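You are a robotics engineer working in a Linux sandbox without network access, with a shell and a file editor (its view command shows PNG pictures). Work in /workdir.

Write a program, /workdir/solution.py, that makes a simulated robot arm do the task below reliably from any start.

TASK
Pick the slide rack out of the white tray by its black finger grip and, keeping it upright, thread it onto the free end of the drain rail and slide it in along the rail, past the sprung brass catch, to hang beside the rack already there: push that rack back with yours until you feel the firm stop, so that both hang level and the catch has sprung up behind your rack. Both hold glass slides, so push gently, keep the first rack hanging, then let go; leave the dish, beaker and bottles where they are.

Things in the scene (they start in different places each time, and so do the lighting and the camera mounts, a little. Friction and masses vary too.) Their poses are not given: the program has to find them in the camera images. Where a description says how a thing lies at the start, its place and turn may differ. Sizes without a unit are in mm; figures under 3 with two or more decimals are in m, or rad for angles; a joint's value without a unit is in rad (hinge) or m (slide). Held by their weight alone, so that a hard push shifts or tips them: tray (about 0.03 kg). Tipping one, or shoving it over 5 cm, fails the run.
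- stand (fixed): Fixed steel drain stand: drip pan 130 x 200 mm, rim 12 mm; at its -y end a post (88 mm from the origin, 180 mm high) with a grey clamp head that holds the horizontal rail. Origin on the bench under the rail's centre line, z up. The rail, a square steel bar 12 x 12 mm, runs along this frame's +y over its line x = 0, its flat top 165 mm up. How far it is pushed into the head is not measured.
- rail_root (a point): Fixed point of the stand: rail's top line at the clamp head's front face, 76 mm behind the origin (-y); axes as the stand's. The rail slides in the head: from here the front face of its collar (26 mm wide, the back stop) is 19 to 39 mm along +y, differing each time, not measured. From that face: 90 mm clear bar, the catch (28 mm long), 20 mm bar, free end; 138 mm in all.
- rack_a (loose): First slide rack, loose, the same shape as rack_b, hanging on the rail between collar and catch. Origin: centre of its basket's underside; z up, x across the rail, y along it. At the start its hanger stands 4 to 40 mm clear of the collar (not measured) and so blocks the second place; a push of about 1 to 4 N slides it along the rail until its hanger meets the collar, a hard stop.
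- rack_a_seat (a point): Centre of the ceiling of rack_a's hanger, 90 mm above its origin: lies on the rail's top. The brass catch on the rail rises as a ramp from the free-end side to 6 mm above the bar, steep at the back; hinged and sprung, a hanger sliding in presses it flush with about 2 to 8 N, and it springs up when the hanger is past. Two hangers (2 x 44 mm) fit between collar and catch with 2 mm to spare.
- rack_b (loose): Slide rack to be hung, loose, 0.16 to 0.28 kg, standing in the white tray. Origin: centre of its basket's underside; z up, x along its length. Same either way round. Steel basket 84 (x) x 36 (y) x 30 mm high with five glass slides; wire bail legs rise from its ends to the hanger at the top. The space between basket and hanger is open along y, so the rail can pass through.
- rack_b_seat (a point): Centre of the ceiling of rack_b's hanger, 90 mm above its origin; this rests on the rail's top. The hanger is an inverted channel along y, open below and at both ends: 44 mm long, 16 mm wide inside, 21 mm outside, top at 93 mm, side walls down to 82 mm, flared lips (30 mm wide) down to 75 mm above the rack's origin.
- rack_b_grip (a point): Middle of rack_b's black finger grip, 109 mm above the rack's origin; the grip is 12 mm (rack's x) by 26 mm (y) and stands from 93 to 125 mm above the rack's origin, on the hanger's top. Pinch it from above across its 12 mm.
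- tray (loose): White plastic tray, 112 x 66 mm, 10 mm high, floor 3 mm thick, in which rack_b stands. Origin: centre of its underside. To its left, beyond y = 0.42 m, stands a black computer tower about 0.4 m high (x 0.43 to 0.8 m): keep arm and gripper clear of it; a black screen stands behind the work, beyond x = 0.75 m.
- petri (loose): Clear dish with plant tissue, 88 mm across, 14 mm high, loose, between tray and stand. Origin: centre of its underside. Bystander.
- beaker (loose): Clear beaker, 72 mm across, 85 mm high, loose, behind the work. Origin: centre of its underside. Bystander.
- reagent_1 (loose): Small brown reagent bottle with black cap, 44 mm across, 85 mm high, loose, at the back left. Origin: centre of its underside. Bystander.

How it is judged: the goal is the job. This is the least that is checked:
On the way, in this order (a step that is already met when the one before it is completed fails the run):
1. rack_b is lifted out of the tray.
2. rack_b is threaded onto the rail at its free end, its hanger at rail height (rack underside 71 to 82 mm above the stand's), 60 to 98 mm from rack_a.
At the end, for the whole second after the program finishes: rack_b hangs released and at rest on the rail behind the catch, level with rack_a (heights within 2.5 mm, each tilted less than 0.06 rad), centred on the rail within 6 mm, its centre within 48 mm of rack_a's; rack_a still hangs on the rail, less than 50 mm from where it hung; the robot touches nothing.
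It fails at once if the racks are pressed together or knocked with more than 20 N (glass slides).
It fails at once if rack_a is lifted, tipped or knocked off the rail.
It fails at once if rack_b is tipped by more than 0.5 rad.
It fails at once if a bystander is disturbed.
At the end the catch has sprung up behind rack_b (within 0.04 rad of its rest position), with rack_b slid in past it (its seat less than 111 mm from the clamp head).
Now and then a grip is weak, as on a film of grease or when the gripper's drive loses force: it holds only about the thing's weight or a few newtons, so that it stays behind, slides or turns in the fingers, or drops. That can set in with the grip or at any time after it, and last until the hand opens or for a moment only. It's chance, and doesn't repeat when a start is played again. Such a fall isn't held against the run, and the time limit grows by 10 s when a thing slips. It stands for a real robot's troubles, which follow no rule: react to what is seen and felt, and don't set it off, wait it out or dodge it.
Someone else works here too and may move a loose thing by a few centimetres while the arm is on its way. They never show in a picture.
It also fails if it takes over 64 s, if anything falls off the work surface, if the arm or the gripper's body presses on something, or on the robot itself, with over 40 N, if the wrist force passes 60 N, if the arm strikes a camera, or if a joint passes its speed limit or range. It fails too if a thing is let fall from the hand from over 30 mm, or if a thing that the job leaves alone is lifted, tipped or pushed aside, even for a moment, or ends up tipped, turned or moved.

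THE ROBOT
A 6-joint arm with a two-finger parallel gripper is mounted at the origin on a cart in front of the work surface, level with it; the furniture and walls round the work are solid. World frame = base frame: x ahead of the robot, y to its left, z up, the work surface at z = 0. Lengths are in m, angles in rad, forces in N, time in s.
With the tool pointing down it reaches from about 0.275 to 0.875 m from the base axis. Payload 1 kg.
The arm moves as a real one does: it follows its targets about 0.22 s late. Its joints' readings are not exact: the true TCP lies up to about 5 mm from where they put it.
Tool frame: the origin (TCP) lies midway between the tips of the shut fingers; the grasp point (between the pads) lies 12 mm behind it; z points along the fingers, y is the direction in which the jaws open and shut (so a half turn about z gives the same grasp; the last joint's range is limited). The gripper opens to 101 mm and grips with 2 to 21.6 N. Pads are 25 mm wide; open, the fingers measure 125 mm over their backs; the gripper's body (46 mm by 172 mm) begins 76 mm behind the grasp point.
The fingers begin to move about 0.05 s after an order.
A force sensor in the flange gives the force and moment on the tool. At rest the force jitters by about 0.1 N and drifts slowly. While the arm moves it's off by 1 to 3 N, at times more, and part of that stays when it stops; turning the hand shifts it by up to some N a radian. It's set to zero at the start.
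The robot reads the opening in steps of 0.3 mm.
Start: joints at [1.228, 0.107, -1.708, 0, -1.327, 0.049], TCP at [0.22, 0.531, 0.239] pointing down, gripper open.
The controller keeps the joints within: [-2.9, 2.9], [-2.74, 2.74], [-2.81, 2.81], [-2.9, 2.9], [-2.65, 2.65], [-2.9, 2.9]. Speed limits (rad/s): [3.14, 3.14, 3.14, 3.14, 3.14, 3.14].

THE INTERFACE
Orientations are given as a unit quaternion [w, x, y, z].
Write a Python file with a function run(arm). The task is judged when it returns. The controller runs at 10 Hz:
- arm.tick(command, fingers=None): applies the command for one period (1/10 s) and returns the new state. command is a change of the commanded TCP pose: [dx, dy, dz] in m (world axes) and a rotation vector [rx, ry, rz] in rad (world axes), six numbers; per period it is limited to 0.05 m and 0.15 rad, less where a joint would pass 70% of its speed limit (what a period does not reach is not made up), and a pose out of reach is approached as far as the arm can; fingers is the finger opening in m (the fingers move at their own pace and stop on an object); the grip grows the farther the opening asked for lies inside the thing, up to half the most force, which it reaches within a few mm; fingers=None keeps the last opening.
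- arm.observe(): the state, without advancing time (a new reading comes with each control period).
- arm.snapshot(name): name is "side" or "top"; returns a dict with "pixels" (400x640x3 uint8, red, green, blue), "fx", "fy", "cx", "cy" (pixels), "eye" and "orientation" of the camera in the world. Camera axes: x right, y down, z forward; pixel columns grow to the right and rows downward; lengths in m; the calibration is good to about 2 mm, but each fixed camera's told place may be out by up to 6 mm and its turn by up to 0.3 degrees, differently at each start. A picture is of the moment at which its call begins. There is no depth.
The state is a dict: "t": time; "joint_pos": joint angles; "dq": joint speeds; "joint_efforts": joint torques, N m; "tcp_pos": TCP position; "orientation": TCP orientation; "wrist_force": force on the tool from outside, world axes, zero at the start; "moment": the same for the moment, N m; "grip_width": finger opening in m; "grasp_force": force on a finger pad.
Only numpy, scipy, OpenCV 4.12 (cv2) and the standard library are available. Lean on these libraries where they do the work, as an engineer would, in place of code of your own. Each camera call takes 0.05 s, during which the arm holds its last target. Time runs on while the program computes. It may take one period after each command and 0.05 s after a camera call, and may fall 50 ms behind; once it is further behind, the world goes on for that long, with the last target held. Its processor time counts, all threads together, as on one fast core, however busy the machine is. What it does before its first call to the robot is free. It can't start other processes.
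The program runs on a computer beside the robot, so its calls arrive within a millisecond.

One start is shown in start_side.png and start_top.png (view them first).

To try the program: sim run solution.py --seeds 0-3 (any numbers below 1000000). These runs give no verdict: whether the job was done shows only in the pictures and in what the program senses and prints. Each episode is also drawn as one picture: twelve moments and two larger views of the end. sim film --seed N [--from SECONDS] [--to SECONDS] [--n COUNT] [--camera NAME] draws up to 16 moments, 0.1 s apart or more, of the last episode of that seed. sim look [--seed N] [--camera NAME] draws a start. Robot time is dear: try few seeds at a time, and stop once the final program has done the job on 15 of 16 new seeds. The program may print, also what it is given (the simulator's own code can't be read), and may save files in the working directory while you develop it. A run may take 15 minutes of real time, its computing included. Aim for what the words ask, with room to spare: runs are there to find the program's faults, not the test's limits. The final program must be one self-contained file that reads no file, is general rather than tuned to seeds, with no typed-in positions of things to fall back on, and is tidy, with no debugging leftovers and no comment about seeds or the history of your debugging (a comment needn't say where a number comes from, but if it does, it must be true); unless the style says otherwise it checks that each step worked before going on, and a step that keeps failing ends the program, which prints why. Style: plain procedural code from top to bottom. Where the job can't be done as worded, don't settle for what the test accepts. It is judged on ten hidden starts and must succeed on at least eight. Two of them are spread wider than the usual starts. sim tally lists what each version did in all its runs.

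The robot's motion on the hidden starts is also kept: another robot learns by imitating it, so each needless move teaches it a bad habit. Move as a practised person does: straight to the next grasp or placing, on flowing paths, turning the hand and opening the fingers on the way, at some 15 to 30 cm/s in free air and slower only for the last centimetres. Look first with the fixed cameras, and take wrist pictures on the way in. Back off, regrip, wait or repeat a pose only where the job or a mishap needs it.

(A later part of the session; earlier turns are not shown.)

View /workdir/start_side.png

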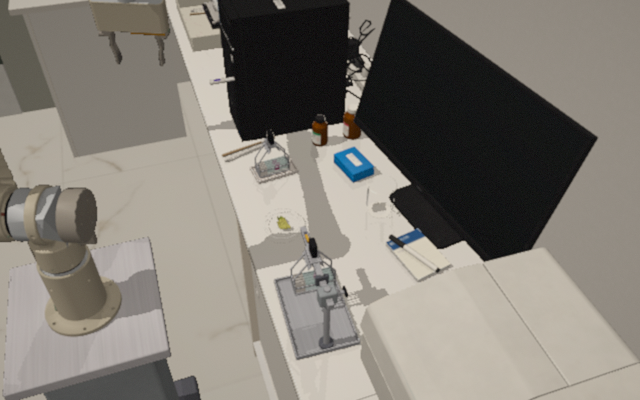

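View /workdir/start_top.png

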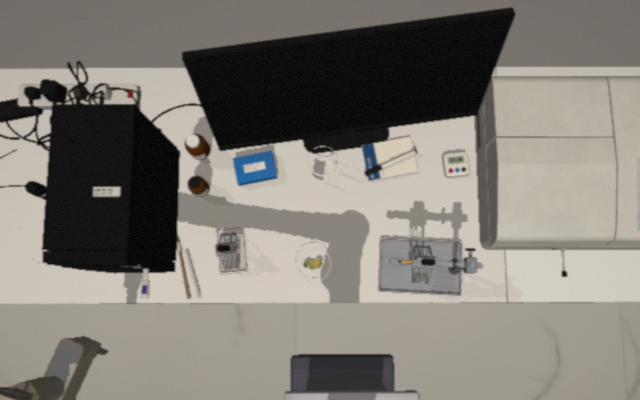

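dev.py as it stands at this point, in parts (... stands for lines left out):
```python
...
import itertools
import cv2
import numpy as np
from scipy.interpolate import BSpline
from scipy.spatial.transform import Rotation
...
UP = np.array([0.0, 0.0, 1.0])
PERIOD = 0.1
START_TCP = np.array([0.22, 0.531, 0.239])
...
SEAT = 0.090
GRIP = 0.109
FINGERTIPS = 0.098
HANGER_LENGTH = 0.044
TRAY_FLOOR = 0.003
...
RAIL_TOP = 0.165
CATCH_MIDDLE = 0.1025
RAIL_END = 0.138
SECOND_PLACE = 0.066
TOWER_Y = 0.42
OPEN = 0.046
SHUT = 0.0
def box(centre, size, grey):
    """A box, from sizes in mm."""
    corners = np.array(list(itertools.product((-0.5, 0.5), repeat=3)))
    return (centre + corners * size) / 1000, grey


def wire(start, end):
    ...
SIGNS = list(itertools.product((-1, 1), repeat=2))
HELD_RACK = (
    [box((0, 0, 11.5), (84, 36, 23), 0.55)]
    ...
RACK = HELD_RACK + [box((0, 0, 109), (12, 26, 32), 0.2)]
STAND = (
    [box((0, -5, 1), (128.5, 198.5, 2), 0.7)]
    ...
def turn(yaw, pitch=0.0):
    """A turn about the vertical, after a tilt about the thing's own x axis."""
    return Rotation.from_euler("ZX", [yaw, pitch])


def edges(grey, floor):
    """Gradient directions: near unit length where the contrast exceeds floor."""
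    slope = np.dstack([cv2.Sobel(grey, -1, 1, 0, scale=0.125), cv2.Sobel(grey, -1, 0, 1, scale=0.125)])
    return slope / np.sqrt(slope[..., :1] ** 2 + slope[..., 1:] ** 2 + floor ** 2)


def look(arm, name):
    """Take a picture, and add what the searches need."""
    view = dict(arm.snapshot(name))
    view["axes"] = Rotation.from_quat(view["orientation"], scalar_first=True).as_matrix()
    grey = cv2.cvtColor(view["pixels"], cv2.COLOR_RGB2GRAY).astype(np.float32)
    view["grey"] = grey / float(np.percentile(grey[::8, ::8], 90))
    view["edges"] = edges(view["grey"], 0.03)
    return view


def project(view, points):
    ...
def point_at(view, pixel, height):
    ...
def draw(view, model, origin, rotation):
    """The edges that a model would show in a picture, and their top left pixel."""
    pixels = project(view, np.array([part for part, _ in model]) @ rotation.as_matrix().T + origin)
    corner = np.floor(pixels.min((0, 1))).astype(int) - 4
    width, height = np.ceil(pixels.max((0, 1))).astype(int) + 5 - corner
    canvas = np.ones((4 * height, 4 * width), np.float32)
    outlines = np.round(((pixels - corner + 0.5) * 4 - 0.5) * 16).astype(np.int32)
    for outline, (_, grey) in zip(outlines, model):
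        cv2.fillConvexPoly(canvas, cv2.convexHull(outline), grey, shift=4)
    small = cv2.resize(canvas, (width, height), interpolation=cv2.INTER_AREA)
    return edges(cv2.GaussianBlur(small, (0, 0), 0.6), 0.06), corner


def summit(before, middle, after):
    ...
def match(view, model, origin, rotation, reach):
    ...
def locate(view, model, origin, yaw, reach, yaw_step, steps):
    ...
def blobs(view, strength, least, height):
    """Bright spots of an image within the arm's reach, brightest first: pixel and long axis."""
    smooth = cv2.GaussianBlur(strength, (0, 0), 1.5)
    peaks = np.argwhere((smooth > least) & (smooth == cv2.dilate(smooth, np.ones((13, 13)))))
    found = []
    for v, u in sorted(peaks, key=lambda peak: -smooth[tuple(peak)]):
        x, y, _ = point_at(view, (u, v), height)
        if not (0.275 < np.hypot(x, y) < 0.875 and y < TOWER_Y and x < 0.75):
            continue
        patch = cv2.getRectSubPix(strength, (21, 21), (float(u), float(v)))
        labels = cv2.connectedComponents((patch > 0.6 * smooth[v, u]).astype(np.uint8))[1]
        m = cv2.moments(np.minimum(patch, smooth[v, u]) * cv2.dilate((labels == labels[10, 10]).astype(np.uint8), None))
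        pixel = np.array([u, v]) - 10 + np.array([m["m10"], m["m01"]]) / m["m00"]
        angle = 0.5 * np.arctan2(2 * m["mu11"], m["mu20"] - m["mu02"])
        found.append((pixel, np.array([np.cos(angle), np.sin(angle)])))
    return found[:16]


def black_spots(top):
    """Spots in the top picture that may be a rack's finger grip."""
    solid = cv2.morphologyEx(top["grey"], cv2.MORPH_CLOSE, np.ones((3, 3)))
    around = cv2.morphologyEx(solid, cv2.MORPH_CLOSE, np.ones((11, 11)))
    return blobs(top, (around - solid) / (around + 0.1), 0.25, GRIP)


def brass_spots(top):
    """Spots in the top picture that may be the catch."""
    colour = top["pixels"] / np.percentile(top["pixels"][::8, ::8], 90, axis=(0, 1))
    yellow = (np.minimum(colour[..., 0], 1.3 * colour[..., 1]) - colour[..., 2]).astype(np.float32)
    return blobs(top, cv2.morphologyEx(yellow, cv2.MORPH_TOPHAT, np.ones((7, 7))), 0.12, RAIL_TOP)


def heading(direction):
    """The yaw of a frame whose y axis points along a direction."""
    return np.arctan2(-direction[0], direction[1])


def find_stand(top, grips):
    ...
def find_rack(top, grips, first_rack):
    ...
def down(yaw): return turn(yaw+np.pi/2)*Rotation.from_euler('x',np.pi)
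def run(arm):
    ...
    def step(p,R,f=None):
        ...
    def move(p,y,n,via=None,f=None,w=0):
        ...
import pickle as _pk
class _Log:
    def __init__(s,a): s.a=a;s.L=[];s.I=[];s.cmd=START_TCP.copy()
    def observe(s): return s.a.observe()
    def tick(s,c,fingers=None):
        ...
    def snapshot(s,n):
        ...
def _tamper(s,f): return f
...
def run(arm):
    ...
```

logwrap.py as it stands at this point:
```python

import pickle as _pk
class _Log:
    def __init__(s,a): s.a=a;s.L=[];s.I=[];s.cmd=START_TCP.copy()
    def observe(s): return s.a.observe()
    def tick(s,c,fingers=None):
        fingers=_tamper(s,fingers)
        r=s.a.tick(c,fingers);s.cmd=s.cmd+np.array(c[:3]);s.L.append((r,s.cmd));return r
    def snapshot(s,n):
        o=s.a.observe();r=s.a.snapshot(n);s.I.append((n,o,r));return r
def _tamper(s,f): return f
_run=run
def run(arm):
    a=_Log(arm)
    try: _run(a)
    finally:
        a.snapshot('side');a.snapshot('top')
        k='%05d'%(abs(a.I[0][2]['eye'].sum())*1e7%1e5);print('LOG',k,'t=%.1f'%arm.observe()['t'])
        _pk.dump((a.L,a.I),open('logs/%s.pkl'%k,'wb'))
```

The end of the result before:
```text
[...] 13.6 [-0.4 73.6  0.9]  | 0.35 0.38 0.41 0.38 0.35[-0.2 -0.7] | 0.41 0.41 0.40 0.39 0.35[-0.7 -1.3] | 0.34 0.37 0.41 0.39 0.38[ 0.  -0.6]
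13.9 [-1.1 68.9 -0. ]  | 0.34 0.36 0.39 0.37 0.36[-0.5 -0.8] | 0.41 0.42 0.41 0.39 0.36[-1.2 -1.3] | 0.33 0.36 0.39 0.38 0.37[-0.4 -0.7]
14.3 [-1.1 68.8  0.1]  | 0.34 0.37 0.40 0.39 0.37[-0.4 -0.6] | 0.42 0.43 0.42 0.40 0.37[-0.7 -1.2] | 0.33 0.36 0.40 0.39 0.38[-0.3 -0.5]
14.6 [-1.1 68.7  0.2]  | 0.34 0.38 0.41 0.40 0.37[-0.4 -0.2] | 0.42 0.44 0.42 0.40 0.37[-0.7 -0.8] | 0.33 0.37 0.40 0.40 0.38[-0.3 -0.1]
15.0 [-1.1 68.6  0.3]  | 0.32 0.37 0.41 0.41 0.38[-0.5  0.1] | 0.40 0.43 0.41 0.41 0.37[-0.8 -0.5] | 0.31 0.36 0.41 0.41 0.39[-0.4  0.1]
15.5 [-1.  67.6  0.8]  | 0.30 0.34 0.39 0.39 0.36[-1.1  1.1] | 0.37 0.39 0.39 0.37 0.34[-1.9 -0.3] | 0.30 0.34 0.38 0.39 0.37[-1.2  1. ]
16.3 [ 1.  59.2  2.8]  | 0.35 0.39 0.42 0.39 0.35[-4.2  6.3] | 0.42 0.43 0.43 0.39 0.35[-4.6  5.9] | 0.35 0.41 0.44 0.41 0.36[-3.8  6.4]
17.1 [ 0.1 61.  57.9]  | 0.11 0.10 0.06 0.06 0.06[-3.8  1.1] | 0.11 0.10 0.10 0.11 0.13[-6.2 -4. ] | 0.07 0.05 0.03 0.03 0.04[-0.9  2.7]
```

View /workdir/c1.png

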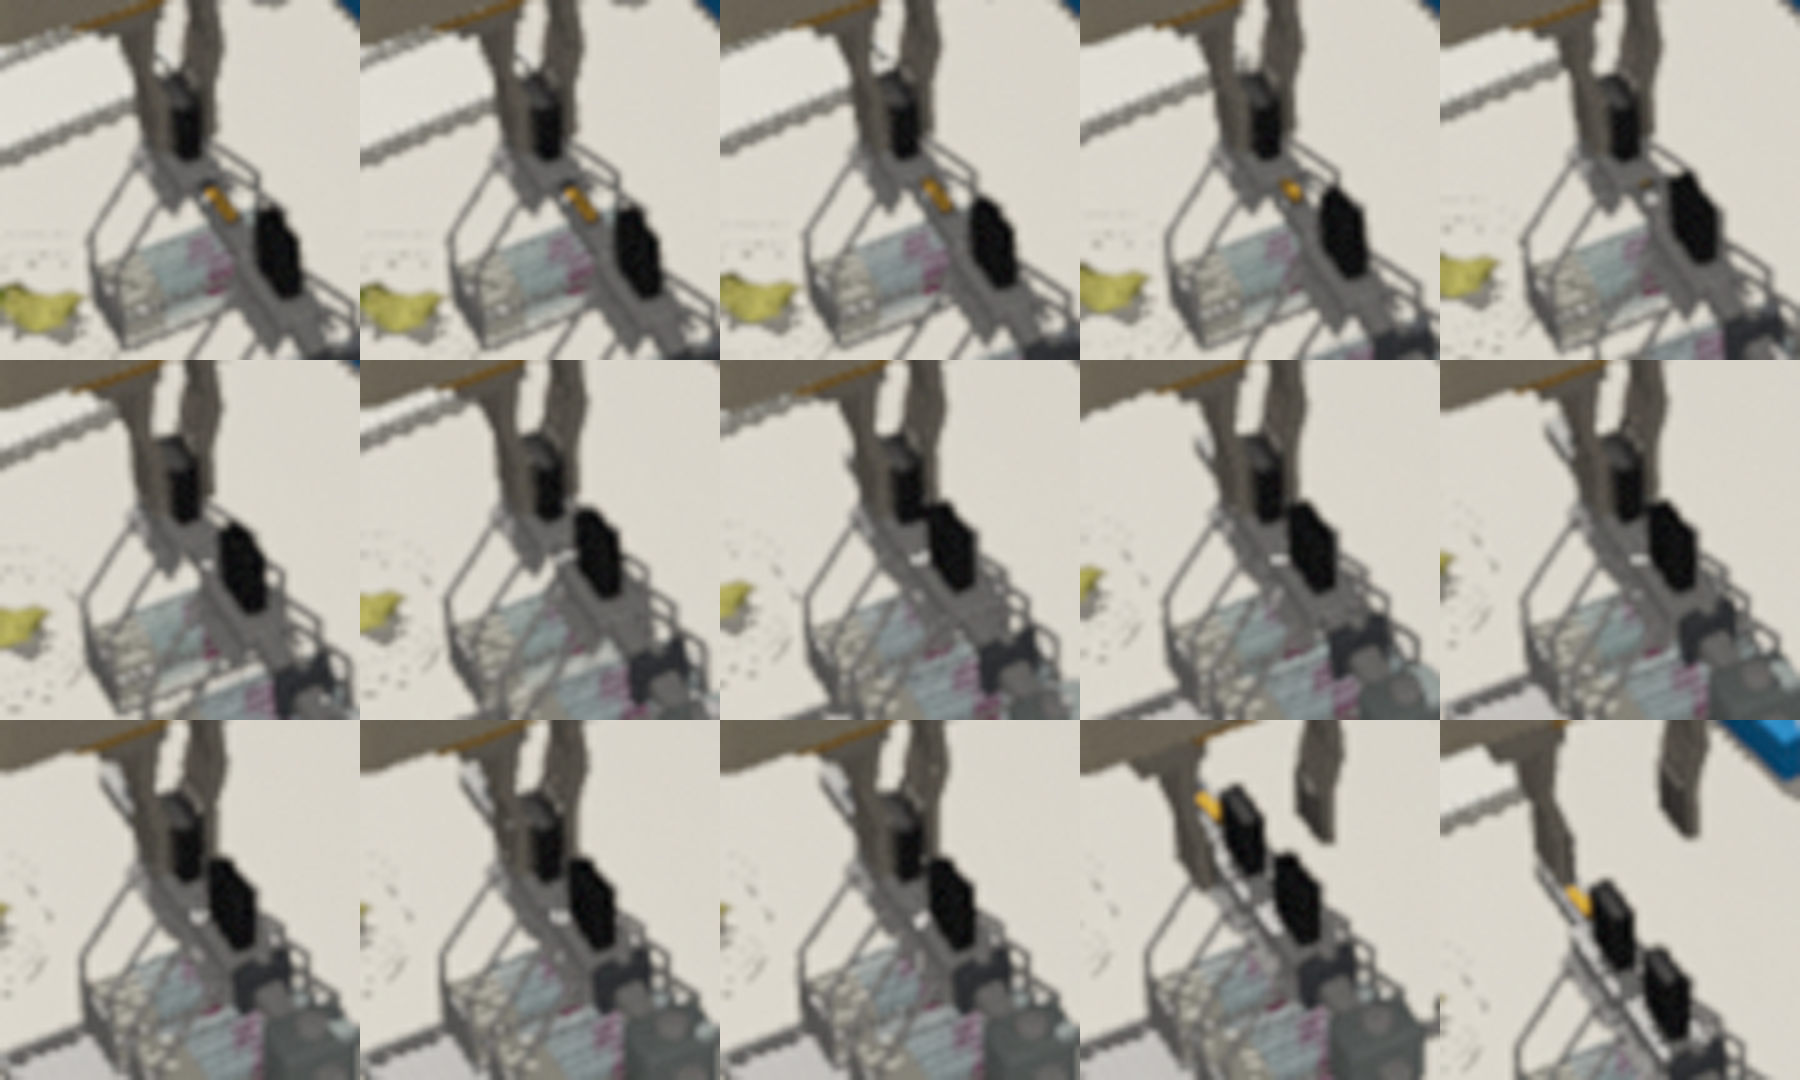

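```bash
cd /workdir; cat > solution.py <<'E'
"""Take the slide rack from the tray and hang it on the drain rail, behind the sprung catch.

Things are found by matching drawn models to the edges in the pictures. Places are kept as
the side camera sees them. That camera also watches the rack in the hand, so its calibration
error and the arm's drop out of the threading: the offset from the rack's seat to the TCP
reading takes up both. The rail's height and the firm stop are found by feel.
"""
import itertools

import cv2
import numpy as np
from scipy.interpolate import BSpline
from scipy.spatial.transform import Rotation, Slerp

cv2.setNumThreads(1)

UP = np.array([0.0, 0.0, 1.0])
PERIOD = 0.1
START_TCP = np.array([0.22, 0.531, 0.239])
POINT_DOWN = Rotation.from_euler("ZX", [np.pi / 2, np.pi])  # jaws along x
OPEN, SHUT = 0.046, 0.0
ATTEMPTS = 6
LAST_ATTEMPT_TIME = 50.0

# Rack: the seat's height above its underside, then heights above the seat.
SEAT = 0.090
GRIP = 0.019
FINGERTIPS = 0.008
TRAY_FLOOR = 0.003

# Rail: its height, then distances along it from the collar.
RAIL_TOP = 0.165
SECOND_PLACE = 0.066
BRASS_MIDDLE = 0.104
TOUCHDOWN = 0.141
CLEAR_OF_END = 0.180

TOWER_CORNER = np.array([0.43, 0.42])
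SCREEN_X = 0.75


# ---------------------------------------------------------------- models
# A model is a list of convex parts (corners in m, grey level), drawn in order.

def box(centre, size, grey):
    """A box, from sizes in mm."""
    corners = np.array(list(itertools.product((-0.5, 0.5), repeat=3)))
    return (centre + corners * size) / 1000, grey


def wire(start, end):
    """A straight piece of a rack's bail, from its ends in mm."""
    spread = 1.2 * np.array([[1, 1, 1], [1, -1, -1], [-1, 1, -1], [-1, -1, 1]])
    return np.vstack([start + spread, end + spread]) / 1000, 0.55


def anchored(height, parts):
    """The same parts, with the origin raised to a height."""
    return [(corners - height * UP, grey) for corners, grey in parts]


SIGNS = list(itertools.product((-1, 1), repeat=2))
RACK = anchored(SEAT, [
    box((0, 0, 11.5), (84, 36, 23), 0.55),                                             # basket
    *[wire((40.4 * i, 13 * j, 28), (40.4 * i, 13 * j, 46)) for i, j in SIGNS],         # bail
    *[wire((40.4 * i, 13 * j, 46), (8 * i, 13 * j, 90.3)) for i, j in SIGNS],
    *[box((12.5 * i, 0, 78.5), (4, 44, 5), 0.55) for i in (-1, 1)],                    # hanger
    *[box((9.25 * i, 0, 87), (2.5, 44, 10), 0.55) for i in (-1, 1)],
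    box((0, 0, 92.5), (21, 44, 1), 0.78),
    box((0, 0, 109), (12, 26, 32), 0.2)])                                              # grip
STAND = anchored(RAIL_TOP, [
    box((0, -5, 1), (128.5, 198.5, 2), 0.7),                                           # pan
    *[box((64 * i, -5, 6), (0.6, 198.5, 12), 0.3) for i in (-1, 1)],
    *[box((0, 99 * j - 5, 6), (128.5, 0.6, 12), 0.3) for j in (-1, 1)],
    box((0, -88, 8), (21.5, 21.5, 16), 0.25),                                          # post
    box((0, -88, 80), (10, 10, 140), 0.4),
    box((0, -88, 161), (32.5, 23, 36), 0.4),                                           # clamp head
    box((34.3, -88, 160), (5, 22, 7), 0.1)])


# ---------------------------------------------------------------- geometry

def turn(yaw, pitch=0.0):
    """A turn about the vertical, after a tilt about the thing's own x axis."""
    return Rotation.from_euler("ZX", [yaw, pitch])


def heading(direction):
    """The yaw of a frame whose y axis points along a direction."""
    return np.arctan2(-direction[0], direction[1])


def from_rail(rail, across, along, above):
    """The point at given distances from the rail's top line at the collar."""
    return rail["collar"] + rail["axes"] @ [across, along, above]


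def to_rail(rail, point):
    """A point's distances across, along and above the rail."""
    return (point - rail["collar"]) @ rail["axes"]


def project(view, points):
    local = (points - view["eye"]) @ view["axes"]
    return local[..., :2] / local[..., 2:] * [view["fx"], view["fy"]] + [view["cx"], view["cy"]]


def point_seen(view, pixel, on, normal=UP):
    """The point that a pixel shows in a plane, by default the level one through a point."""
    ray = view["axes"] @ [(pixel[0] - view["cx"]) / view["fx"], (pixel[1] - view["cy"]) / view["fy"], 1]
    return view["eye"] + ray * ((on - view["eye"]) @ normal) / (ray @ normal)


# ---------------------------------------------------------------- matching

def edges(grey, floor):
    """Gradient directions: near unit length where the contrast exceeds floor."""
    slope = np.dstack([cv2.Sobel(grey, -1, 1, 0, scale=0.125), cv2.Sobel(grey, -1, 0, 1, scale=0.125)])
    return slope / np.sqrt(slope[..., :1] ** 2 + slope[..., 1:] ** 2 + floor ** 2)


def look(arm, name):
    """Take a picture, and add what the searches need."""
    tcp = arm.observe()["tcp_pos"]
    view = dict(arm.snapshot(name), tcp=tcp)
    view["axes"] = Rotation.from_quat(view["orientation"], scalar_first=True).as_matrix()
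    grey = cv2.cvtColor(view["pixels"], cv2.COLOR_RGB2GRAY).astype(np.float32)
    view["grey"] = grey / float(np.percentile(grey[::8, ::8], 90))
    view["edges"] = edges(view["grey"], 0.03)
    return view


def draw(view, model, origin, rotation):
    """The edges that a model would show in a picture, and their top left pixel."""
    pixels = project(view, np.array([part for part, _ in model]) @ rotation.as_matrix().T + origin)
    corner = np.floor(pixels.min((0, 1))).astype(int) - 4
    width, height = np.ceil(pixels.max((0, 1))).astype(int) + 5 - corner
    canvas = np.ones((4 * height, 4 * width), np.float32)
    outlines = np.round(((pixels - corner + 0.5) * 4 - 0.5) * 16).astype(np.int32)
    for outline, (_, grey) in zip(outlines, model):
        cv2.fillConvexPoly(canvas, cv2.convexHull(outline), grey, shift=4)
    small = cv2.resize(canvas, (width, height), interpolation=cv2.INTER_AREA)
    return edges(cv2.GaussianBlur(small, (0, 0), 0.6), 0.06), corner


def summit(before, middle, after):
    """Offset and height of the top of the parabola through three evenly spaced samples."""
    offset = np.clip(0.5 * (before - after) / min(before - 2 * middle + after, -1e-9), -0.5, 0.5)
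    return offset, middle + 0.25 * offset * (after - before)


def match(view, model, origin, rotation, reach):
    """Slide a model up to reach pixels over a picture: the best score and its origin's pixel."""
    template, corner = draw(view, model, origin, rotation)
    size = (template.shape[1] + 2 * reach, template.shape[0] + 2 * reach)
    window = cv2.warpAffine(view["edges"], np.c_[np.eye(2), reach - corner], size, flags=cv2.INTER_NEAREST)
    scores = cv2.matchTemplate(window, template, cv2.TM_CCORR)
    scores /= np.sqrt((template ** 2).sum() * (np.abs(template).sum(2) > 0.05).sum())
    u, v = np.add(cv2.minMaxLoc(scores[1:-1, 1:-1])[3], 1)
    du, top_u = summit(*scores[v, u - 1:u + 2])
    dv, top_v = summit(*scores[v - 1:v + 2, u])
    return top_u + top_v - scores[v, u], project(view, origin) + [u + du, v + dv] - reach


def sweep(view, model, origin, rotation_at, angles, reach):
    """Fit a model's place at its height, and one angle: score, origin and angle."""
    fits = [match(view, model, origin, rotation_at(angle), reach) for angle in angles]
    scores = [score for score, _ in fits]
    best = int(np.argmax(scores))
    angle = angles[best]
    if 0 < best < len(angles) - 1:
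        angle += (angles[1] - angles[0]) * summit(*scores[best - 1:best + 2])[0]
    score, pixel = match(view, model, point_seen(view, fits[best][1], origin), rotation_at(angle), 3)
    return score, point_seen(view, pixel, origin), angle


def locate(view, model, origin, yaw, reach, spread, count):
    """Fit an upright model near a guess: score, origin and yaw."""
    return sweep(view, model, origin, turn, yaw + np.linspace(-spread, spread, count), reach)


def locate_tilted(view, seat, yaw, reach):
    """Fit a rack that may lean forward or back: score, seat and pitch."""
    return sweep(view, RACK, seat, lambda pitch: turn(yaw, pitch), np.linspace(-0.24, 0.24, 7), reach)


# ---------------------------------------------------------------- finding things

def spots(view, strength, least, height):
    """Bright spots of an image within the arm's reach, brightest first: pixel and long axis."""
    smooth = cv2.GaussianBlur(strength, (0, 0), 1.5)
    peaks = np.argwhere((smooth > least) & (smooth == cv2.dilate(smooth, np.ones((13, 13)))))
    found = []
    for v, u in sorted(peaks, key=lambda peak: -smooth[tuple(peak)]):
        x, y, _ = point_seen(view, (u, v), height * UP)
        if 0.275 < np.hypot(x, y) < 0.875 and y < TOWER_CORNER[1] and x < SCREEN_X:
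            patch = cv2.getRectSubPix(strength, (21, 21), (float(u), float(v)))
            labels = cv2.connectedComponents((patch > 0.6 * smooth[v, u]).astype(np.uint8))[1]
            spot = cv2.dilate((labels == labels[10, 10]).astype(np.uint8), None)
            m = cv2.moments(np.minimum(patch, smooth[v, u]) * spot)
            angle = 0.5 * np.arctan2(2 * m["mu11"], m["mu20"] - m["mu02"])
            found.append((np.array([u - 10 + m["m10"] / m["m00"], v - 10 + m["m01"] / m["m00"]]),
                          np.array([np.cos(angle), np.sin(angle)])))
    return found[:20]


def black_spots(top):
    """Spots in the top picture that may be a rack's finger grip."""
    solid = cv2.morphologyEx(top["grey"], cv2.MORPH_CLOSE, np.ones((3, 3)))
    around = cv2.morphologyEx(solid, cv2.MORPH_CLOSE, np.ones((11, 11)))
    return spots(top, (around - solid) / (around + 0.1), 0.25, SEAT + GRIP)


def brass_spots(top):
    """Spots in the top picture that may be the catch."""
    colour = top["pixels"] / np.percentile(top["pixels"][::8, ::8], 90, axis=(0, 1))
    yellow = (np.minimum(colour[..., 0], 1.3 * colour[..., 1]) - colour[..., 2]).astype(np.float32)
    return spots(top, cv2.morphologyEx(yellow, cv2.MORPH_TOPHAT, np.ones((7, 7))), 0.12, RAIL_TOP)


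def find_rail(top, side):
    """Find the stand by its catch and the grip of the rack beside it. None if it isn't seen."""
    for (brass, _), (black, _) in itertools.product(brass_spots(top), black_spots(top)):
        catch = point_seen(top, brass, (RAIL_TOP + 0.003) * UP)
        grip = point_seen(top, black, (RAIL_TOP + GRIP + 0.003) * UP)
        if not 0.025 < np.hypot(*(catch - grip)[:2]) < 0.095:
            continue
        yaw = heading(catch - grip)
        score, from_top, yaw = locate(top, STAND, catch - turn(yaw).apply([0, 0.056, 0.003]), yaw, 10, 0.05, 5)
        if score < 0.45:
            continue
        score, from_side, side_yaw = locate(side, STAND, from_top, yaw, 14, 0.015, 3)
        if score < 0.3:
            continue
        yaw = (2 * yaw + side_yaw) / 3
        axes = turn(yaw).as_matrix()
        collar = from_side + axes[:, 1] * ((catch - from_top) @ axes[:, 1] - BRASS_MIDDLE)
        return {"collar": collar, "yaw": yaw, "axes": axes, "top_to_side": from_side - from_top}
    return None


def is_on_rail(view, rail, pixel):
    """Whether a seat at this pixel of the side picture would be that of the first rack."""
    across, along, _ = to_rail(rail, point_seen(view, pixel, rail["collar"]))
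    return abs(across) < 0.008 and 0 < along < SECOND_PLACE + 0.01


def find_standing_rack(top, side, rail):
    """Find the rack that isn't on the rail: its seat in each picture and its yaw, or None."""
    for pixel, long_axis in black_spots(top):
        across, along, _ = to_rail(rail, point_seen(top, pixel, rail["collar"] + GRIP * UP) + rail["top_to_side"])
        if abs(across) < 0.03 and -0.08 < along < SECOND_PLACE + 0.01:
            continue
        grip = point_seen(top, pixel, (TRAY_FLOOR + SEAT + GRIP) * UP)
        yaw = heading(point_seen(top, pixel + long_axis, grip) - grip)
        score, from_top, yaw = locate(top, RACK, grip - GRIP * UP, yaw, 4, 0.24, 5)
        if score < 0.42:
            continue
        yaw = (yaw + 2.1) % np.pi - 2.1  # the way round that the last joint can reach
        score, from_side, side_yaw = locate(side, RACK, from_top + rail["top_to_side"], yaw, 10, 0.06, 3)
        if score > 0.25:
            return from_top, from_side, (yaw + side_yaw) / 2
    return None


def follow_standing_rack(arm, rail, rack):
    """Look whether the standing rack is "still" in place, has "moved" (and where to) or is "unseen"."""
    side = look(arm, "side")
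    reach = 28
    score, pixel = match(side, RACK, rack["seat"], turn(rack["yaw"], rack["pitch"]), reach)
    if is_on_rail(side, rail, pixel):
        reach = 5
        score, pixel = match(side, RACK, rack["seat"], turn(rack["yaw"], rack["pitch"]), reach)
    if score > 0.27 and np.linalg.norm(pixel - project(side, rack["seat"])) < 1.3:
        return "still"
    score, seat, yaw = locate(side, RACK, rack["seat"], rack["yaw"], reach, 0.3, 7)
    if score < 0.35 or is_on_rail(side, rail, project(side, seat)):
        return "unseen"
    rack.update(seat=seat, yaw=yaw, pitch=0.0)
    return "moved"


def find_hanging_rack(arm, rail, rack):
    """Find the released rack on the rail, where the catch may tilt it. False if it isn't there."""
    side = look(arm, "side")
    along = to_rail(rail, rack["seat"])[1]
    for guess in (along, along + 0.02):
        score, seat, pitch = locate_tilted(side, from_rail(rail, 0, guess, 0), rail["yaw"], 5)
        if abs(pitch) < 0.06 or to_rail(rail, seat)[1] < SECOND_PLACE + 0.004:
            pitch = 0.0
        seat = point_seen(side, project(side, seat), rail["collar"] + 0.022 * abs(pitch) * UP)
        if score > 0.24 and abs(to_rail(rail, seat)[0]) < 0.005:
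            rack.update(seat=seat, yaw=rail["yaw"], pitch=pitch)
            return True
    return False


# ---------------------------------------------------------------- moving and feeling

def step(arm, hand, position, rotation=None, fingers=None):
    """Command one period towards a pose, within the controller's limits."""
    move = position - hand["position"]
    move *= 0.045 / max(np.linalg.norm(move), 0.045)
    twist = np.zeros(3) if rotation is None else (rotation * hand["rotation"].inv()).as_rotvec()
    twist *= 0.12 / max(np.linalg.norm(twist), 0.12)
    hand["position"] = hand["position"] + move
    hand["rotation"] = Rotation.from_rotvec(twist) * hand["rotation"]
    hand["states"].append(arm.tick(np.r_[move, twist], fingers))
    return hand["states"][-1]


def recent(hand, key, count):
    """The last readings of one kind, oldest first."""
    return np.array([state[key] for state in hand["states"][-count:]])


def steady_force(hand):
    return np.median(recent(hand, "wrist_force", 7), axis=0)


def bumped(hand):
    return np.linalg.norm(hand["states"][-1]["wrist_force"] - steady_force(hand)) > 7.0


def grip_lost(hand):
    return hand["states"][-1]["grip_width"] < 0.009


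def grip_weak(hand):
    return hand["states"][-1]["grasp_force"] < 0.85 * hand["full_grip"]


def route(arm, hand, points, rotation, cruise=0.27, braking=0.3):
    """Yield for each period the place and rotation on a smooth path, and the length still to go.

    The path is the spline with the given control points. It goes by the clock, so that
    pictures can be taken on the way.
    """
    degree = min(3, len(points) - 1)
    knots = np.r_[[0] * degree, np.linspace(0, 1, len(points) - degree + 1), [1] * degree]
    curve = BSpline(knots, np.array(points), degree)(np.linspace(0, 1, 200))
    done = np.r_[0, np.cumsum(np.linalg.norm(np.diff(curve, axis=0), axis=1) + 1e-9)]
    left = done[-1] - done
    speed = np.minimum(cruise, np.sqrt(0.015 ** 2 + 2 * np.minimum(0.7 * done, braking * left)))
    times = np.r_[0, np.cumsum(2 * np.diff(done) / (speed[1:] + speed[:-1]))]
    turning = Slerp([0, 1], Rotation.concatenate([hand["rotation"], rotation]))
    elapsed, clock = 0.0, arm.observe()["t"] - PERIOD
    while elapsed < times[-1]:
        now = arm.observe()["t"]
        elapsed, clock = elapsed + min(now - clock, 1.6 * PERIOD), now
        part = min(1.0, np.interp(elapsed, times, done) / (0.8 * done[-1]))
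        yield (np.array([np.interp(elapsed, times, axis) for axis in curve.T]), turning(part),
               np.interp(elapsed, times, left))


def glide(arm, hand, points, rotation, fingers=None, **pace):
    """Move from the commanded place along a path. False if the hand bumps into something."""
    for place, turned, _ in route(arm, hand, [hand["position"], *points], rotation, **pace):
        step(arm, hand, place, turned, fingers)
        if bumped(hand):
            return False
    return True


def settle(arm, hand, within):
    """Give the arm a moment to catch up with its target."""
    for _ in range(5):
        if np.linalg.norm(hand["states"][-1]["tcp_pos"] - hand["position"]) < within:
            return
        step(arm, hand, hand["position"])


def let_go(arm, hand):
    """Take the load off the arm, so that it doesn't jump, and open the fingers."""
    if not grip_lost(hand):
        unloaded = hand["states"][-1]["tcp_pos"]
        for _ in range(2):
            step(arm, hand, unloaded)
    for _ in range(6):
        if step(arm, hand, hand["position"], fingers=OPEN)["grip_width"] > 0.026:
            return


# ---------------------------------------------------------------- the steps of the job
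# Each returns None if it worked, and otherwise what went wrong.

def approach_points(hand, rack, target):
    """Control points of the way to a grasp: round the tower, and down from above."""
    here = hand["position"]
    points = [here]
    aside = turn(-rack["yaw"]).apply(here - target)
    if abs(aside[0]) < 0.008 and abs(aside[1]) < 0.04:
        return points + [target + 0.5 * max(aside[2], 0) * UP, target]
    if here[1] > TOWER_CORNER[1]:
        points.append(np.r_[TOWER_CORNER - [0.16, 0.13], here[2]])
    if aside[2] < 0.04:
        points += [here + (0.06 - aside[2]) * UP] * 2
    return points + [target + np.clip(aside[2], 0.06, 0.1) * UP, target + 0.04 * UP, target]


def reach_for(arm, hand, rail, rack):
    """Bring the open fingers round the rack's grip, following the rack if it is moved meanwhile."""
    for _ in range(5):
        target = rack["seat"] + hand["to_grasp"]
        # The wrist motor stands out about 9 cm to the left, some 31 cm up: lean it off the tower.
        hand["lean"] = np.clip((target[1] + 0.1 - TOWER_CORNER[1]) / 0.31, 0, 0.2)
        rotation = turn(rack["yaw"], rack["pitch"] + hand["lean"]) * POINT_DOWN
        seen = "still"
        way = route(arm, hand, approach_points(hand, rack, target), rotation)
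        for tick, (place, turned, left) in enumerate(way):
            step(arm, hand, place, turned, OPEN)
            if bumped(hand):
                step(arm, hand, hand["states"][-1]["tcp_pos"] + 0.01 * UP)
                return "the fingers bumped into something on the way to the rack"
            if not rack["hung"] and tick % 3 == 2 and left < 0.25:
                seen = follow_standing_rack(arm, rail, rack)
                if seen == "moved":
                    break
        if seen != "moved":
            settle(arm, hand, 0.005)
            seen = "still" if rack["hung"] else follow_standing_rack(arm, rail, rack)
        if seen != "moved":
            return None if seen == "still" else "the rack is no longer where it stood"
    return "the rack keeps moving"


def grasp(arm, hand, rack):
    """Pinch the grip, and see where the rack then sits relative to the hand."""
    hand["unloaded_force"] = steady_force(hand)
    for _ in range(8):
        state = step(arm, hand, hand["position"], fingers=SHUT)
        if state["grip_width"] < 0.0135 and (state["grasp_force"] > 2 or grip_lost(hand)):
            break
    if not 0.009 < state["grip_width"] < 0.0135:
        return "the fingers did not close on the grip"
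    hand["full_grip"] = max(hand["full_grip"], state["grasp_force"])
    side = look(arm, "side")
    score, pixel = match(side, RACK, rack["seat"], turn(rack["yaw"], rack["pitch"]), 7 - 4 * rack["hung"])
    if score > 0.27:
        rack["seat"] = point_seen(side, pixel, rack["seat"])
    hand["to_seat"] = rack["seat"] - side["tcp"]
    hand["to_grasp"][:2] = -hand["to_seat"][:2]
    return None


def carry_points(rail, seat):
    """Control points of the seat's way: up, round the rail's end, over it and down onto it."""
    across, along, above = to_rail(rail, seat)
    high = 0.02
    if along < CLEAR_OF_END - 0.015 and abs(across) < 0.07:
        leaving = [(across, along, above + 0.02)] * 2 + [(across, CLEAR_OF_END + 0.02, above + 0.02)] * 2
    else:
        leaving = [(across, along, above + 0.06)]
    if along < CLEAR_OF_END + 0.02:
        leaving.append((across, CLEAR_OF_END + 0.02, high))
    lining_up = np.clip(along - 0.03, CLEAR_OF_END + 0.015, CLEAR_OF_END + 0.06)
    arriving = [(0, lining_up, high), (0, CLEAR_OF_END - 0.01, high), (0, TOUCHDOWN, high - 0.004),
                (0, TOUCHDOWN, 0.004)]
    return [seat] + [from_rail(rail, *point) for point in leaving + arriving]


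def carry(arm, hand, rail, rack):
    """Lift the rack and thread it over the rail's end, steering by the side camera."""
    start = rack["seat"]
    gripped_at = hand["to_seat"][2]
    seen_at = hand["to_seat"].copy()
    rotation = turn(rail["yaw"], hand["lean"]) * POINT_DOWN
    way = route(arm, hand, carry_points(rail, start), rotation, cruise=0.25, braking=0.1)
    for tick, (place, turned, left) in enumerate(way):
        hand["to_seat"] += 0.6 * (seen_at - hand["to_seat"])
        state = step(arm, hand, place - hand["to_seat"], turned)
        seat = state["tcp_pos"] + seen_at
        if grip_lost(hand):
            return "the rack slipped out of the fingers"
        if bumped(hand):
            return "the rack bumped into something on the way to the rail"
        if grip_weak(hand) and np.hypot(*(seat - start)[:2]) < 0.3 * left:
            return "the grip went weak during the lift"
        if tick % 2 and left < 0.12:
            side = look(arm, "side")
            score, pixel = match(side, RACK, seat, turned * POINT_DOWN.inv() * turn(0, -hand["lean"]), 7)
            if score > 0.33:
                seen_at = point_seen(side, pixel, seat, rail["axes"][:, 1]) - side["tcp"]
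    hand["slid"] = gripped_at - seen_at[2] > 0.006
    return None


def lower_onto_rail(arm, hand, rail, rack):
    """Lower the hanger until it rests on the rail, giving way sideways if a lip touches first."""
    hand["unloaded_force"] = steady_force(hand)
    while to_rail(rail, hand["position"] + hand["to_seat"])[2] > -0.012:
        sideways, _, upward = (hand["states"][-1]["wrist_force"] - hand["unloaded_force"]) @ rail["axes"]
        sunk = -np.diff(recent(hand, "tcp_pos", 2)[:, 2])[0]
        on_lip = abs(sideways) > max(1.2, 0.5 * upward)
        if grip_lost(hand) or upward > 8 or (upward > 2 and sunk < 0.0007 and not on_lip):
            tcp = hand["states"][-1]["tcp_pos"]
            if not grip_lost(hand):
                hand["to_seat"][2] = RAIL_TOP - tcp[2]
            rack.update(seat=tcp + hand["to_seat"], hung=True)
            if hand["slid"] or grip_weak(hand) or grip_lost(hand):
                return "the rack slid in the fingers"
            return None
        give = 0.0003 * np.clip(sideways, -3, 3) * on_lip
        hand["to_seat"] -= give * rail["axes"][:, 0]
        step(arm, hand, hand["position"] + rail["axes"] @ [give, 0, -0.0012 * (upward < 4)])
    return "the hanger did not meet the rail"


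def push_to_stop(arm, hand, rail, rack):
    """Slide the rack over the catch and against the first one, until the collar stops both."""
    rotation = turn(rail["yaw"], hand["lean"]) * POINT_DOWN
    across, along, _ = to_rail(rail, hand["position"] + hand["to_seat"])
    above, slip, sliding_forces = 0.001, 0.0, [0.0]
    for tick in itertools.count():
        along -= np.clip(0.4 * (along - SECOND_PLACE), 0.0013, min(0.002 + 0.001 * tick, 0.0045))
        state = step(arm, hand, from_rail(rail, across, along, above) - hand["to_seat"], rotation)
        rack["seat"] = state["tcp_pos"] + hand["to_seat"]
        if tick % 3 == 1:
            side = look(arm, "side")
            score, pixel = match(side, RACK, rack["seat"], turn(rail["yaw"]), 4)
            if score > 0.25:
                shift = (point_seen(side, pixel, rack["seat"]) - rack["seat"]) * (1.0 if tick == 1 else 0.6)
                hand["to_seat"] += shift
                rack["seat"] += shift
                along += shift @ rail["axes"][:, 1]
                slip += shift @ rail["axes"][:, 1] * (tick > 1)

        sideways, resistance, upward = (state["wrist_force"] - hand["unloaded_force"]) @ rail["axes"]
        across = 0.9 * across + 0.0002 * (sideways - np.clip(sideways, -2.5, 2.5))
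        above = min(above + 0.0003 * (upward > 8), 0.004)
        gap = to_rail(rail, rack["seat"])[1] - SECOND_PLACE
        advance = -np.diff(recent(hand, "tcp_pos", 3) @ rail["axes"][:, 1])
        if advance[-1] > 0.0007:
            sliding_forces.append(resistance)
        firm = np.clip(np.median(sliding_forces[-5:]) + 4, 8, 12)

        if grip_lost(hand) or grip_weak(hand) or slip > 0.005:
            return "the rack slid in the fingers"
        if gap < 0.006 and resistance > firm and (advance.sum() < 0.0008 or resistance > 13):
            return None
        if resistance > 14:
            return "the rack jammed on the rail"
        if gap < -0.007 or along < SECOND_PLACE - 0.025:
            return "no firm stop was felt"


def put_back(arm, hand, rail, rack):
    """Return the held rack to where it stood, and lower it until it stands."""
    home = rack["seat"] + hand["to_grasp"]
    rotation = turn(rack["yaw"], rack["pitch"] + hand["lean"]) * POINT_DOWN
    hand_seat = hand["position"] + hand["to_seat"]
    way_out = carry_points(rail, rack["seat"])[1:-2]
    if np.hypot(*(hand_seat - rack["seat"])[:2]) < 0.05:
        way_out = []
    elif to_rail(rail, hand_seat)[1] > CLEAR_OF_END + 0.02:
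        way_out = way_out[:1]
    points = [point - hand["to_seat"] for point in reversed(way_out)]
    above_home = home + np.clip(hand["states"][-1]["tcp_pos"][2] - home[2], 0, 0.02) * UP
    glide(arm, hand, [*points, above_home], rotation)
    hanging = steady_force(hand)[2]
    while hand["position"][2] > home[2] and not grip_lost(hand):
        if step(arm, hand, hand["position"] - 0.003 * UP)["wrist_force"][2] > hanging + 4:
            break
    settle(arm, hand, 0.003)


def find_again(arm, hand, rail, rack):
    """Find the rack after a mishap, if need be from above with the arm drawn back."""
    if rack["hung"] and find_hanging_rack(arm, rail, rack):
        return True
    if not rack["hung"] and follow_standing_rack(arm, rail, rack) == "still":
        return True
    rack["hung"] = False
    here = hand["position"]
    aside = np.array([TOWER_CORNER[0] - 0.14, min(here[1], TOWER_CORNER[1] - 0.12), 0.25])
    glide(arm, hand, [np.r_[here[:2], 0.25]] * 2 + [aside], turn(0) * POINT_DOWN, OPEN)
    settle(arm, hand, 0.01)
    top, side = look(arm, "top"), look(arm, "side")
    found = find_standing_rack(top, side, rail)
    if found is None:
        return False
    from_top, from_side, yaw = found
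    _, from_side, pitch = locate_tilted(side, from_side, yaw, 4)
    seat = point_seen(side, project(side, from_side), from_top + rail["top_to_side"], np.array([0.0, 1.0, 0.0]))
    if seat[2] < SEAT + TRAY_FLOOR + 0.004:
        seat = point_seen(side, project(side, from_side), (SEAT + TRAY_FLOOR / 2) * UP)
    rack.update(seat=seat, yaw=yaw, pitch=pitch if abs(pitch) > 0.06 else 0.0)
    return True


def hang_rack(arm, hand, rail, rack):
    """One attempt at the job from wherever the rack is. It ends with the fingers open."""
    trouble = reach_for(arm, hand, rail, rack) or grasp(arm, hand, rack)
    if not trouble and not rack["hung"]:
        trouble = carry(arm, hand, rail, rack) or lower_onto_rail(arm, hand, rail, rack)
        if not rack["hung"] and not grip_lost(hand):
            put_back(arm, hand, rail, rack)
    trouble = trouble or push_to_stop(arm, hand, rail, rack)
    let_go(arm, hand)
    if trouble:
        return trouble
    if not find_hanging_rack(arm, rail, rack):
        return "the rack is not seen on the rail"
    if to_rail(rail, rack["seat"])[1] > SECOND_PLACE + 0.006:
        return "the rack is not behind the catch"
    return None


def run(arm):
    top, side = look(arm, "top"), look(arm, "side")
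    rail = find_rail(top, side)
    if rail is None:
        print("Stopped: the stand and its rail are not seen.")
        return
    found = find_standing_rack(top, side, rail)
    if found is None:
        print("Stopped: the rack in the tray is not seen.")
        return
    from_top, from_side, yaw = found
    rack = {"seat": from_side, "yaw": yaw, "pitch": 0.0, "hung": False}

    state = arm.observe()
    jaws = Rotation.from_quat(state["orientation"], scalar_first=True).apply([0, 1, 0])
    hand = {
        "position": START_TCP,
        "rotation": turn(np.arctan2(jaws[1], jaws[0])) * POINT_DOWN,
        "states": [state],
        "full_grip": 0.0,
        # From the seat to the TCP. The first grasp aims between the two cameras' answers;
        # the side camera counts for less along its line of sight.
        "to_grasp": (from_top - from_side) * [0.5, 0.7, 0] + FINGERTIPS * UP,
    }

    for _ in range(ATTEMPTS):
        trouble = hang_rack(arm, hand, rail, rack)
        if trouble is None:
            print("Done: the stop was felt, and the rack hangs behind the catch.")
            break
        print(f"Mishap: {trouble}.")
        if arm.observe()["t"] > LAST_ATTEMPT_TIME:
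            print("Stopped: no time for another attempt.")
            break
        if not find_again(arm, hand, rail, rack):
            print("Stopped: the rack is not seen upright any more.")
            return
    else:
        print("Stopped: every attempt failed.")
    glide(arm, hand, [hand["position"] + 0.07 * UP], hand["rotation"], OPEN, braking=0.5)
    settle(arm, hand, 0.01)
E
cat > logwrap.py <<'E'

import pickle as _pk
np.set_printoptions(precision=1,suppress=True,linewidth=200)
_G={}
class _Log:
    def __init__(s,a): s.a=a;s.L=[];s.I=[];s.cmd=START_TCP.copy();s.f=None
    def observe(s): return s.a.observe()
    def tick(s,c,fingers=None):
        if fingers is not None: s.f=fingers
        r=s.a.tick(c,_tamper(s,fingers));s.cmd=s.cmd+np.array(c[:3]);s.L.append((r,s.cmd));return r
    def snapshot(s,n):
        o=s.a.observe();r=s.a.snapshot(n);s.I.append((n,o,r));return r
def _tamper(s,f): return f
_M=[]
_match=match
def match(v,m,o,r,reach):
    x=_match(v,m,o,r,reach);_M.append(x[0]);return x
def _wrap(name):
    f=globals()[name]
    def g(arm,*a):
        _G['step']=name;n=len(_M);k=len(arm.L);r=f(arm,*a)
        d={}
        for x in a:
            if isinstance(x,dict): d['rail' if 'collar' in x else 'rack' if 'seat' in x else 'hand']=x
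        _G.update(d);h=_G['hand'];rail=_G['rail'];rack=_G['rack']
        F=np.array([s['wrist_force'] for s,_ in arm.L[k:]] or [np.zeros(3)])-h.get('unloaded_force',0)
        sc=_M[n:] or [0]
        print('%5.1f %-17s'%(arm.observe()['t'],name),'seat',to_rail(rail,rack['seat'])*1e3,'p%.2f'%rack['pitch'],'hold',h.get('to_seat',np.zeros(3))@rail['axes']*1e3,'F',np.abs(F@rail['axes']).max(0),'sc %.2f-%.2f'%(min(sc),max(sc)),r if r is not None else '')
        return r
    globals()[name]=g
for _n in 'reach_for grasp carry lower_onto_rail push_to_stop put_back find_again find_hanging_rack'.split(): _wrap(_n)
_run=run
def run(arm):
    a=_Log(arm)
    try: _run(a)
    finally:
        a.snapshot('side');a.snapshot('top')
        k='%05d'%(abs(a.I[0][2]['eye'].sum())*1e7%1e5);print('LOG',k,'t=%.1f'%arm.observe()['t'],'yaw %.0f'%np.degrees(_G['rail']['yaw']),_G['rail']['collar']*1e3,'t2s',_G['rail']['top_to_side']*1e3)
        _pk.dump((a.L,a.I,_G['rail']),open('logs/%s.pkl'%k,'wb'))
E
cat solution.py logwrap.py > dev.py; sim run dev.py --seeds 0-3
```

```text
seed 0: ran (12.0 s, 0.15 s of it while the program computed)
  peaks (forces smoothed over 0.04 s; joint_speed as a share of its limit): {'wrist_N': 8.75, 'joint_speed': 0.22}
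  printed:
      3.2 reach_for         seat [ 46.3 307.1 -72. ] p0.00 hold [0. 0. 0.] F [2.2 1.9 1.4] sc 0.65-0.66 
      3.7 grasp             seat [ 46.7 307.  -72. ] p0.00 hold [-3.5 -1.2 -8.1] F [0.9 0.6 0.8] sc 0.64-0.64 
      5.9 carry             seat [ 46.7 307.  -72. ] p0.00 hold [-3.3 -1.2 -8.3] F [1.6 0.9 4.1] sc 0.51-0.71 
      6.5 lower_onto_rail   seat [  0.2 141.5  -0. ] p0.00 hold [-3.3 -1.2 -8.8] F [0.8 1.3 3.4] sc 0.00-0.00 
      9.3 push_to_stop      seat [-0.8 69.2  0.3] p0.00 hold [-3.4  0.1 -8.8] F [0.8 8.2 5.3] sc 0.47-0.61 
      9.8 find_hanging_rack seat [-0.9 69.5  0. ] p0.00 hold [-3.4  0.1 -8.8] F [1.4 0.1 3.2] sc 0.33-0.48 True
    Done: the stop was felt, and the rack hangs behind the catch.
    LOG 25195 t=10.7 yaw -14 [ 451.  -150.5  165. ] t2s [-6.8 -0.3  0. ]
seed 1: ran (11.51 s, 0.11 s of it while the program computed)
  peaks (forces smoothed over 0.04 s; joint_speed as a share of its limit): {'wrist_N': 14.46, 'joint_speed': 0.28}
  printed:
      3.0 reach_for         seat [ 90.6 298.8 -72. ] p0.00 hold [0. 0. 0.] F [2.9 3.  1.7] sc 0.42-0.64 
      3.4 grasp             seat [ 91.2 299.3 -72. ] p0.00 hold [  1.7 -10.   -8.1] F [1.  0.6 0.3] sc 0.38-0.38 
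      5.7 carry             seat [ 91.2 299.3 -72. ] p0.00 hold [  1.  -10.   -8.2] F [1.3 1.3 4.7] sc 0.37-0.52 
      6.3 lower_onto_rail   seat [  0.3 141.6   0. ] p0.00 hold [  1.  -10.   -8.7] F [1.2 0.7 3.3] sc 0.00-0.00 
      9.6 push_to_stop      seat [-0.  70.6  1.1] p0.00 hold [ 0.7 -8.6 -8.7] F [ 4.7 13.1  6.9] sc 0.31-0.42 
     10.0 find_hanging_rack seat [-0.2 71.5  0. ] p0.00 hold [ 0.7 -8.6 -8.7] F [1.4 2.  1.8] sc 0.19-0.36 True
    Done: the stop was felt, and the rack hangs behind the catch.
    LOG 71214 t=10.2 yaw 13 [521.6 -67.6 165. ] t2s [  5.7 -14.8   0. ]
seed 2: ran (12.14 s, 0.29 s of it while the program computed)
  peaks (forces smoothed over 0.04 s; joint_speed as a share of its limit): {'wrist_N': 9.87, 'joint_speed': 0.3}
  printed:
      3.0 reach_for         seat [ 32.1 379.7 -72. ] p0.00 hold [0. 0. 0.] F [1.8 1.7 1.2] sc 0.62-0.66 
      3.5 grasp             seat [ 37.7 380.5 -72. ] p0.00 hold [ 5.9  5.5 -7.8] F [0.8 0.9 1.9] sc 0.61-0.61 
      6.0 carry             seat [ 37.7 380.5 -72. ] p0.00 hold [ 5.8  5.5 -9.3] F [1.1 1.7 2.7] sc 0.51-0.59 
      6.7 lower_onto_rail   seat [  0.2 141.5   0. ] p0.00 hold [ 5.8  5.5 -8.3] F [0.9 0.8 2.6] sc 0.00-0.00 
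      9.5 push_to_stop      seat [-0.8 69.4  0.2] p0.00 hold [ 4.6  4.3 -8.3] F [1.5 8.7 5.6] sc 0.38-0.52 
      9.9 find_hanging_rack seat [-1.3 68.6  0. ] p0.00 hold [ 4.6  4.3 -8.3] F [0.1 0.7 2.4] sc 0.27-0.41 True
    Done: the stop was felt, and the rack hangs behind the catch.
    LOG 47377 t=10.8 yaw 5 [ 497.2 -117.3  165. ] t2s [-0.5  6.   0. ]
seed 3: ran (11.73 s, 0.18 s of it while the program computed)
  peaks (forces smoothed over 0.04 s; joint_speed as a share of its limit): {'wrist_N': 8.81, 'joint_speed': 0.28}
  printed:
      2.7 reach_for         seat [-61.  439.2 -72. ] p0.00 hold [0. 0. 0.] F [1.5 1.6 2.2] sc 0.53-0.60 
      3.2 grasp             seat [-59.3 438.5 -72. ] p0.00 hold [ 3.2 -2.7 -8.1] F [0.4 0.3 0.7] sc 0.57-0.57 
      5.9 carry             seat [-59.3 438.5 -72. ] p0.00 hold [ 0.5 -2.7 -4.9] F [1.3 2.1 3.6] sc 0.51-0.59 
      6.2 lower_onto_rail   seat [  0.1 141.8   0. ] p0.00 hold [ 0.5 -2.7 -8.2] F [0.3 1.  2.1] sc 0.00-0.00 
      9.1 push_to_stop      seat [-0.9 69.4  0.1] p0.00 hold [ 1.1  1.3 -8.2] F [1.4 9.4 4.6] sc 0.35-0.49 
      9.5 find_hanging_rack seat [-1.1 70.   0. ] p0.00 hold [ 1.1  1.3 -8.2] F [0.3 0.1 3.4] sc 0.27-0.38 True
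    Done: the stop was felt, and the rack hangs behind the catch.
    LOG 44788 t=10.4 yaw 2 [ 534.7 -158.7  165. ] t2s [ 1.9  0.3 -0. ]
seed 0 drawn, picture: /workdir/pics/film_16_0.png
seed 1 drawn, picture: /workdir/pics/film_16_1.png
seed 2 drawn, picture: /workdir/pics/film_16_2.png
seed 3 drawn, picture: /workdir/pics/film_16_3.png
4 run
```

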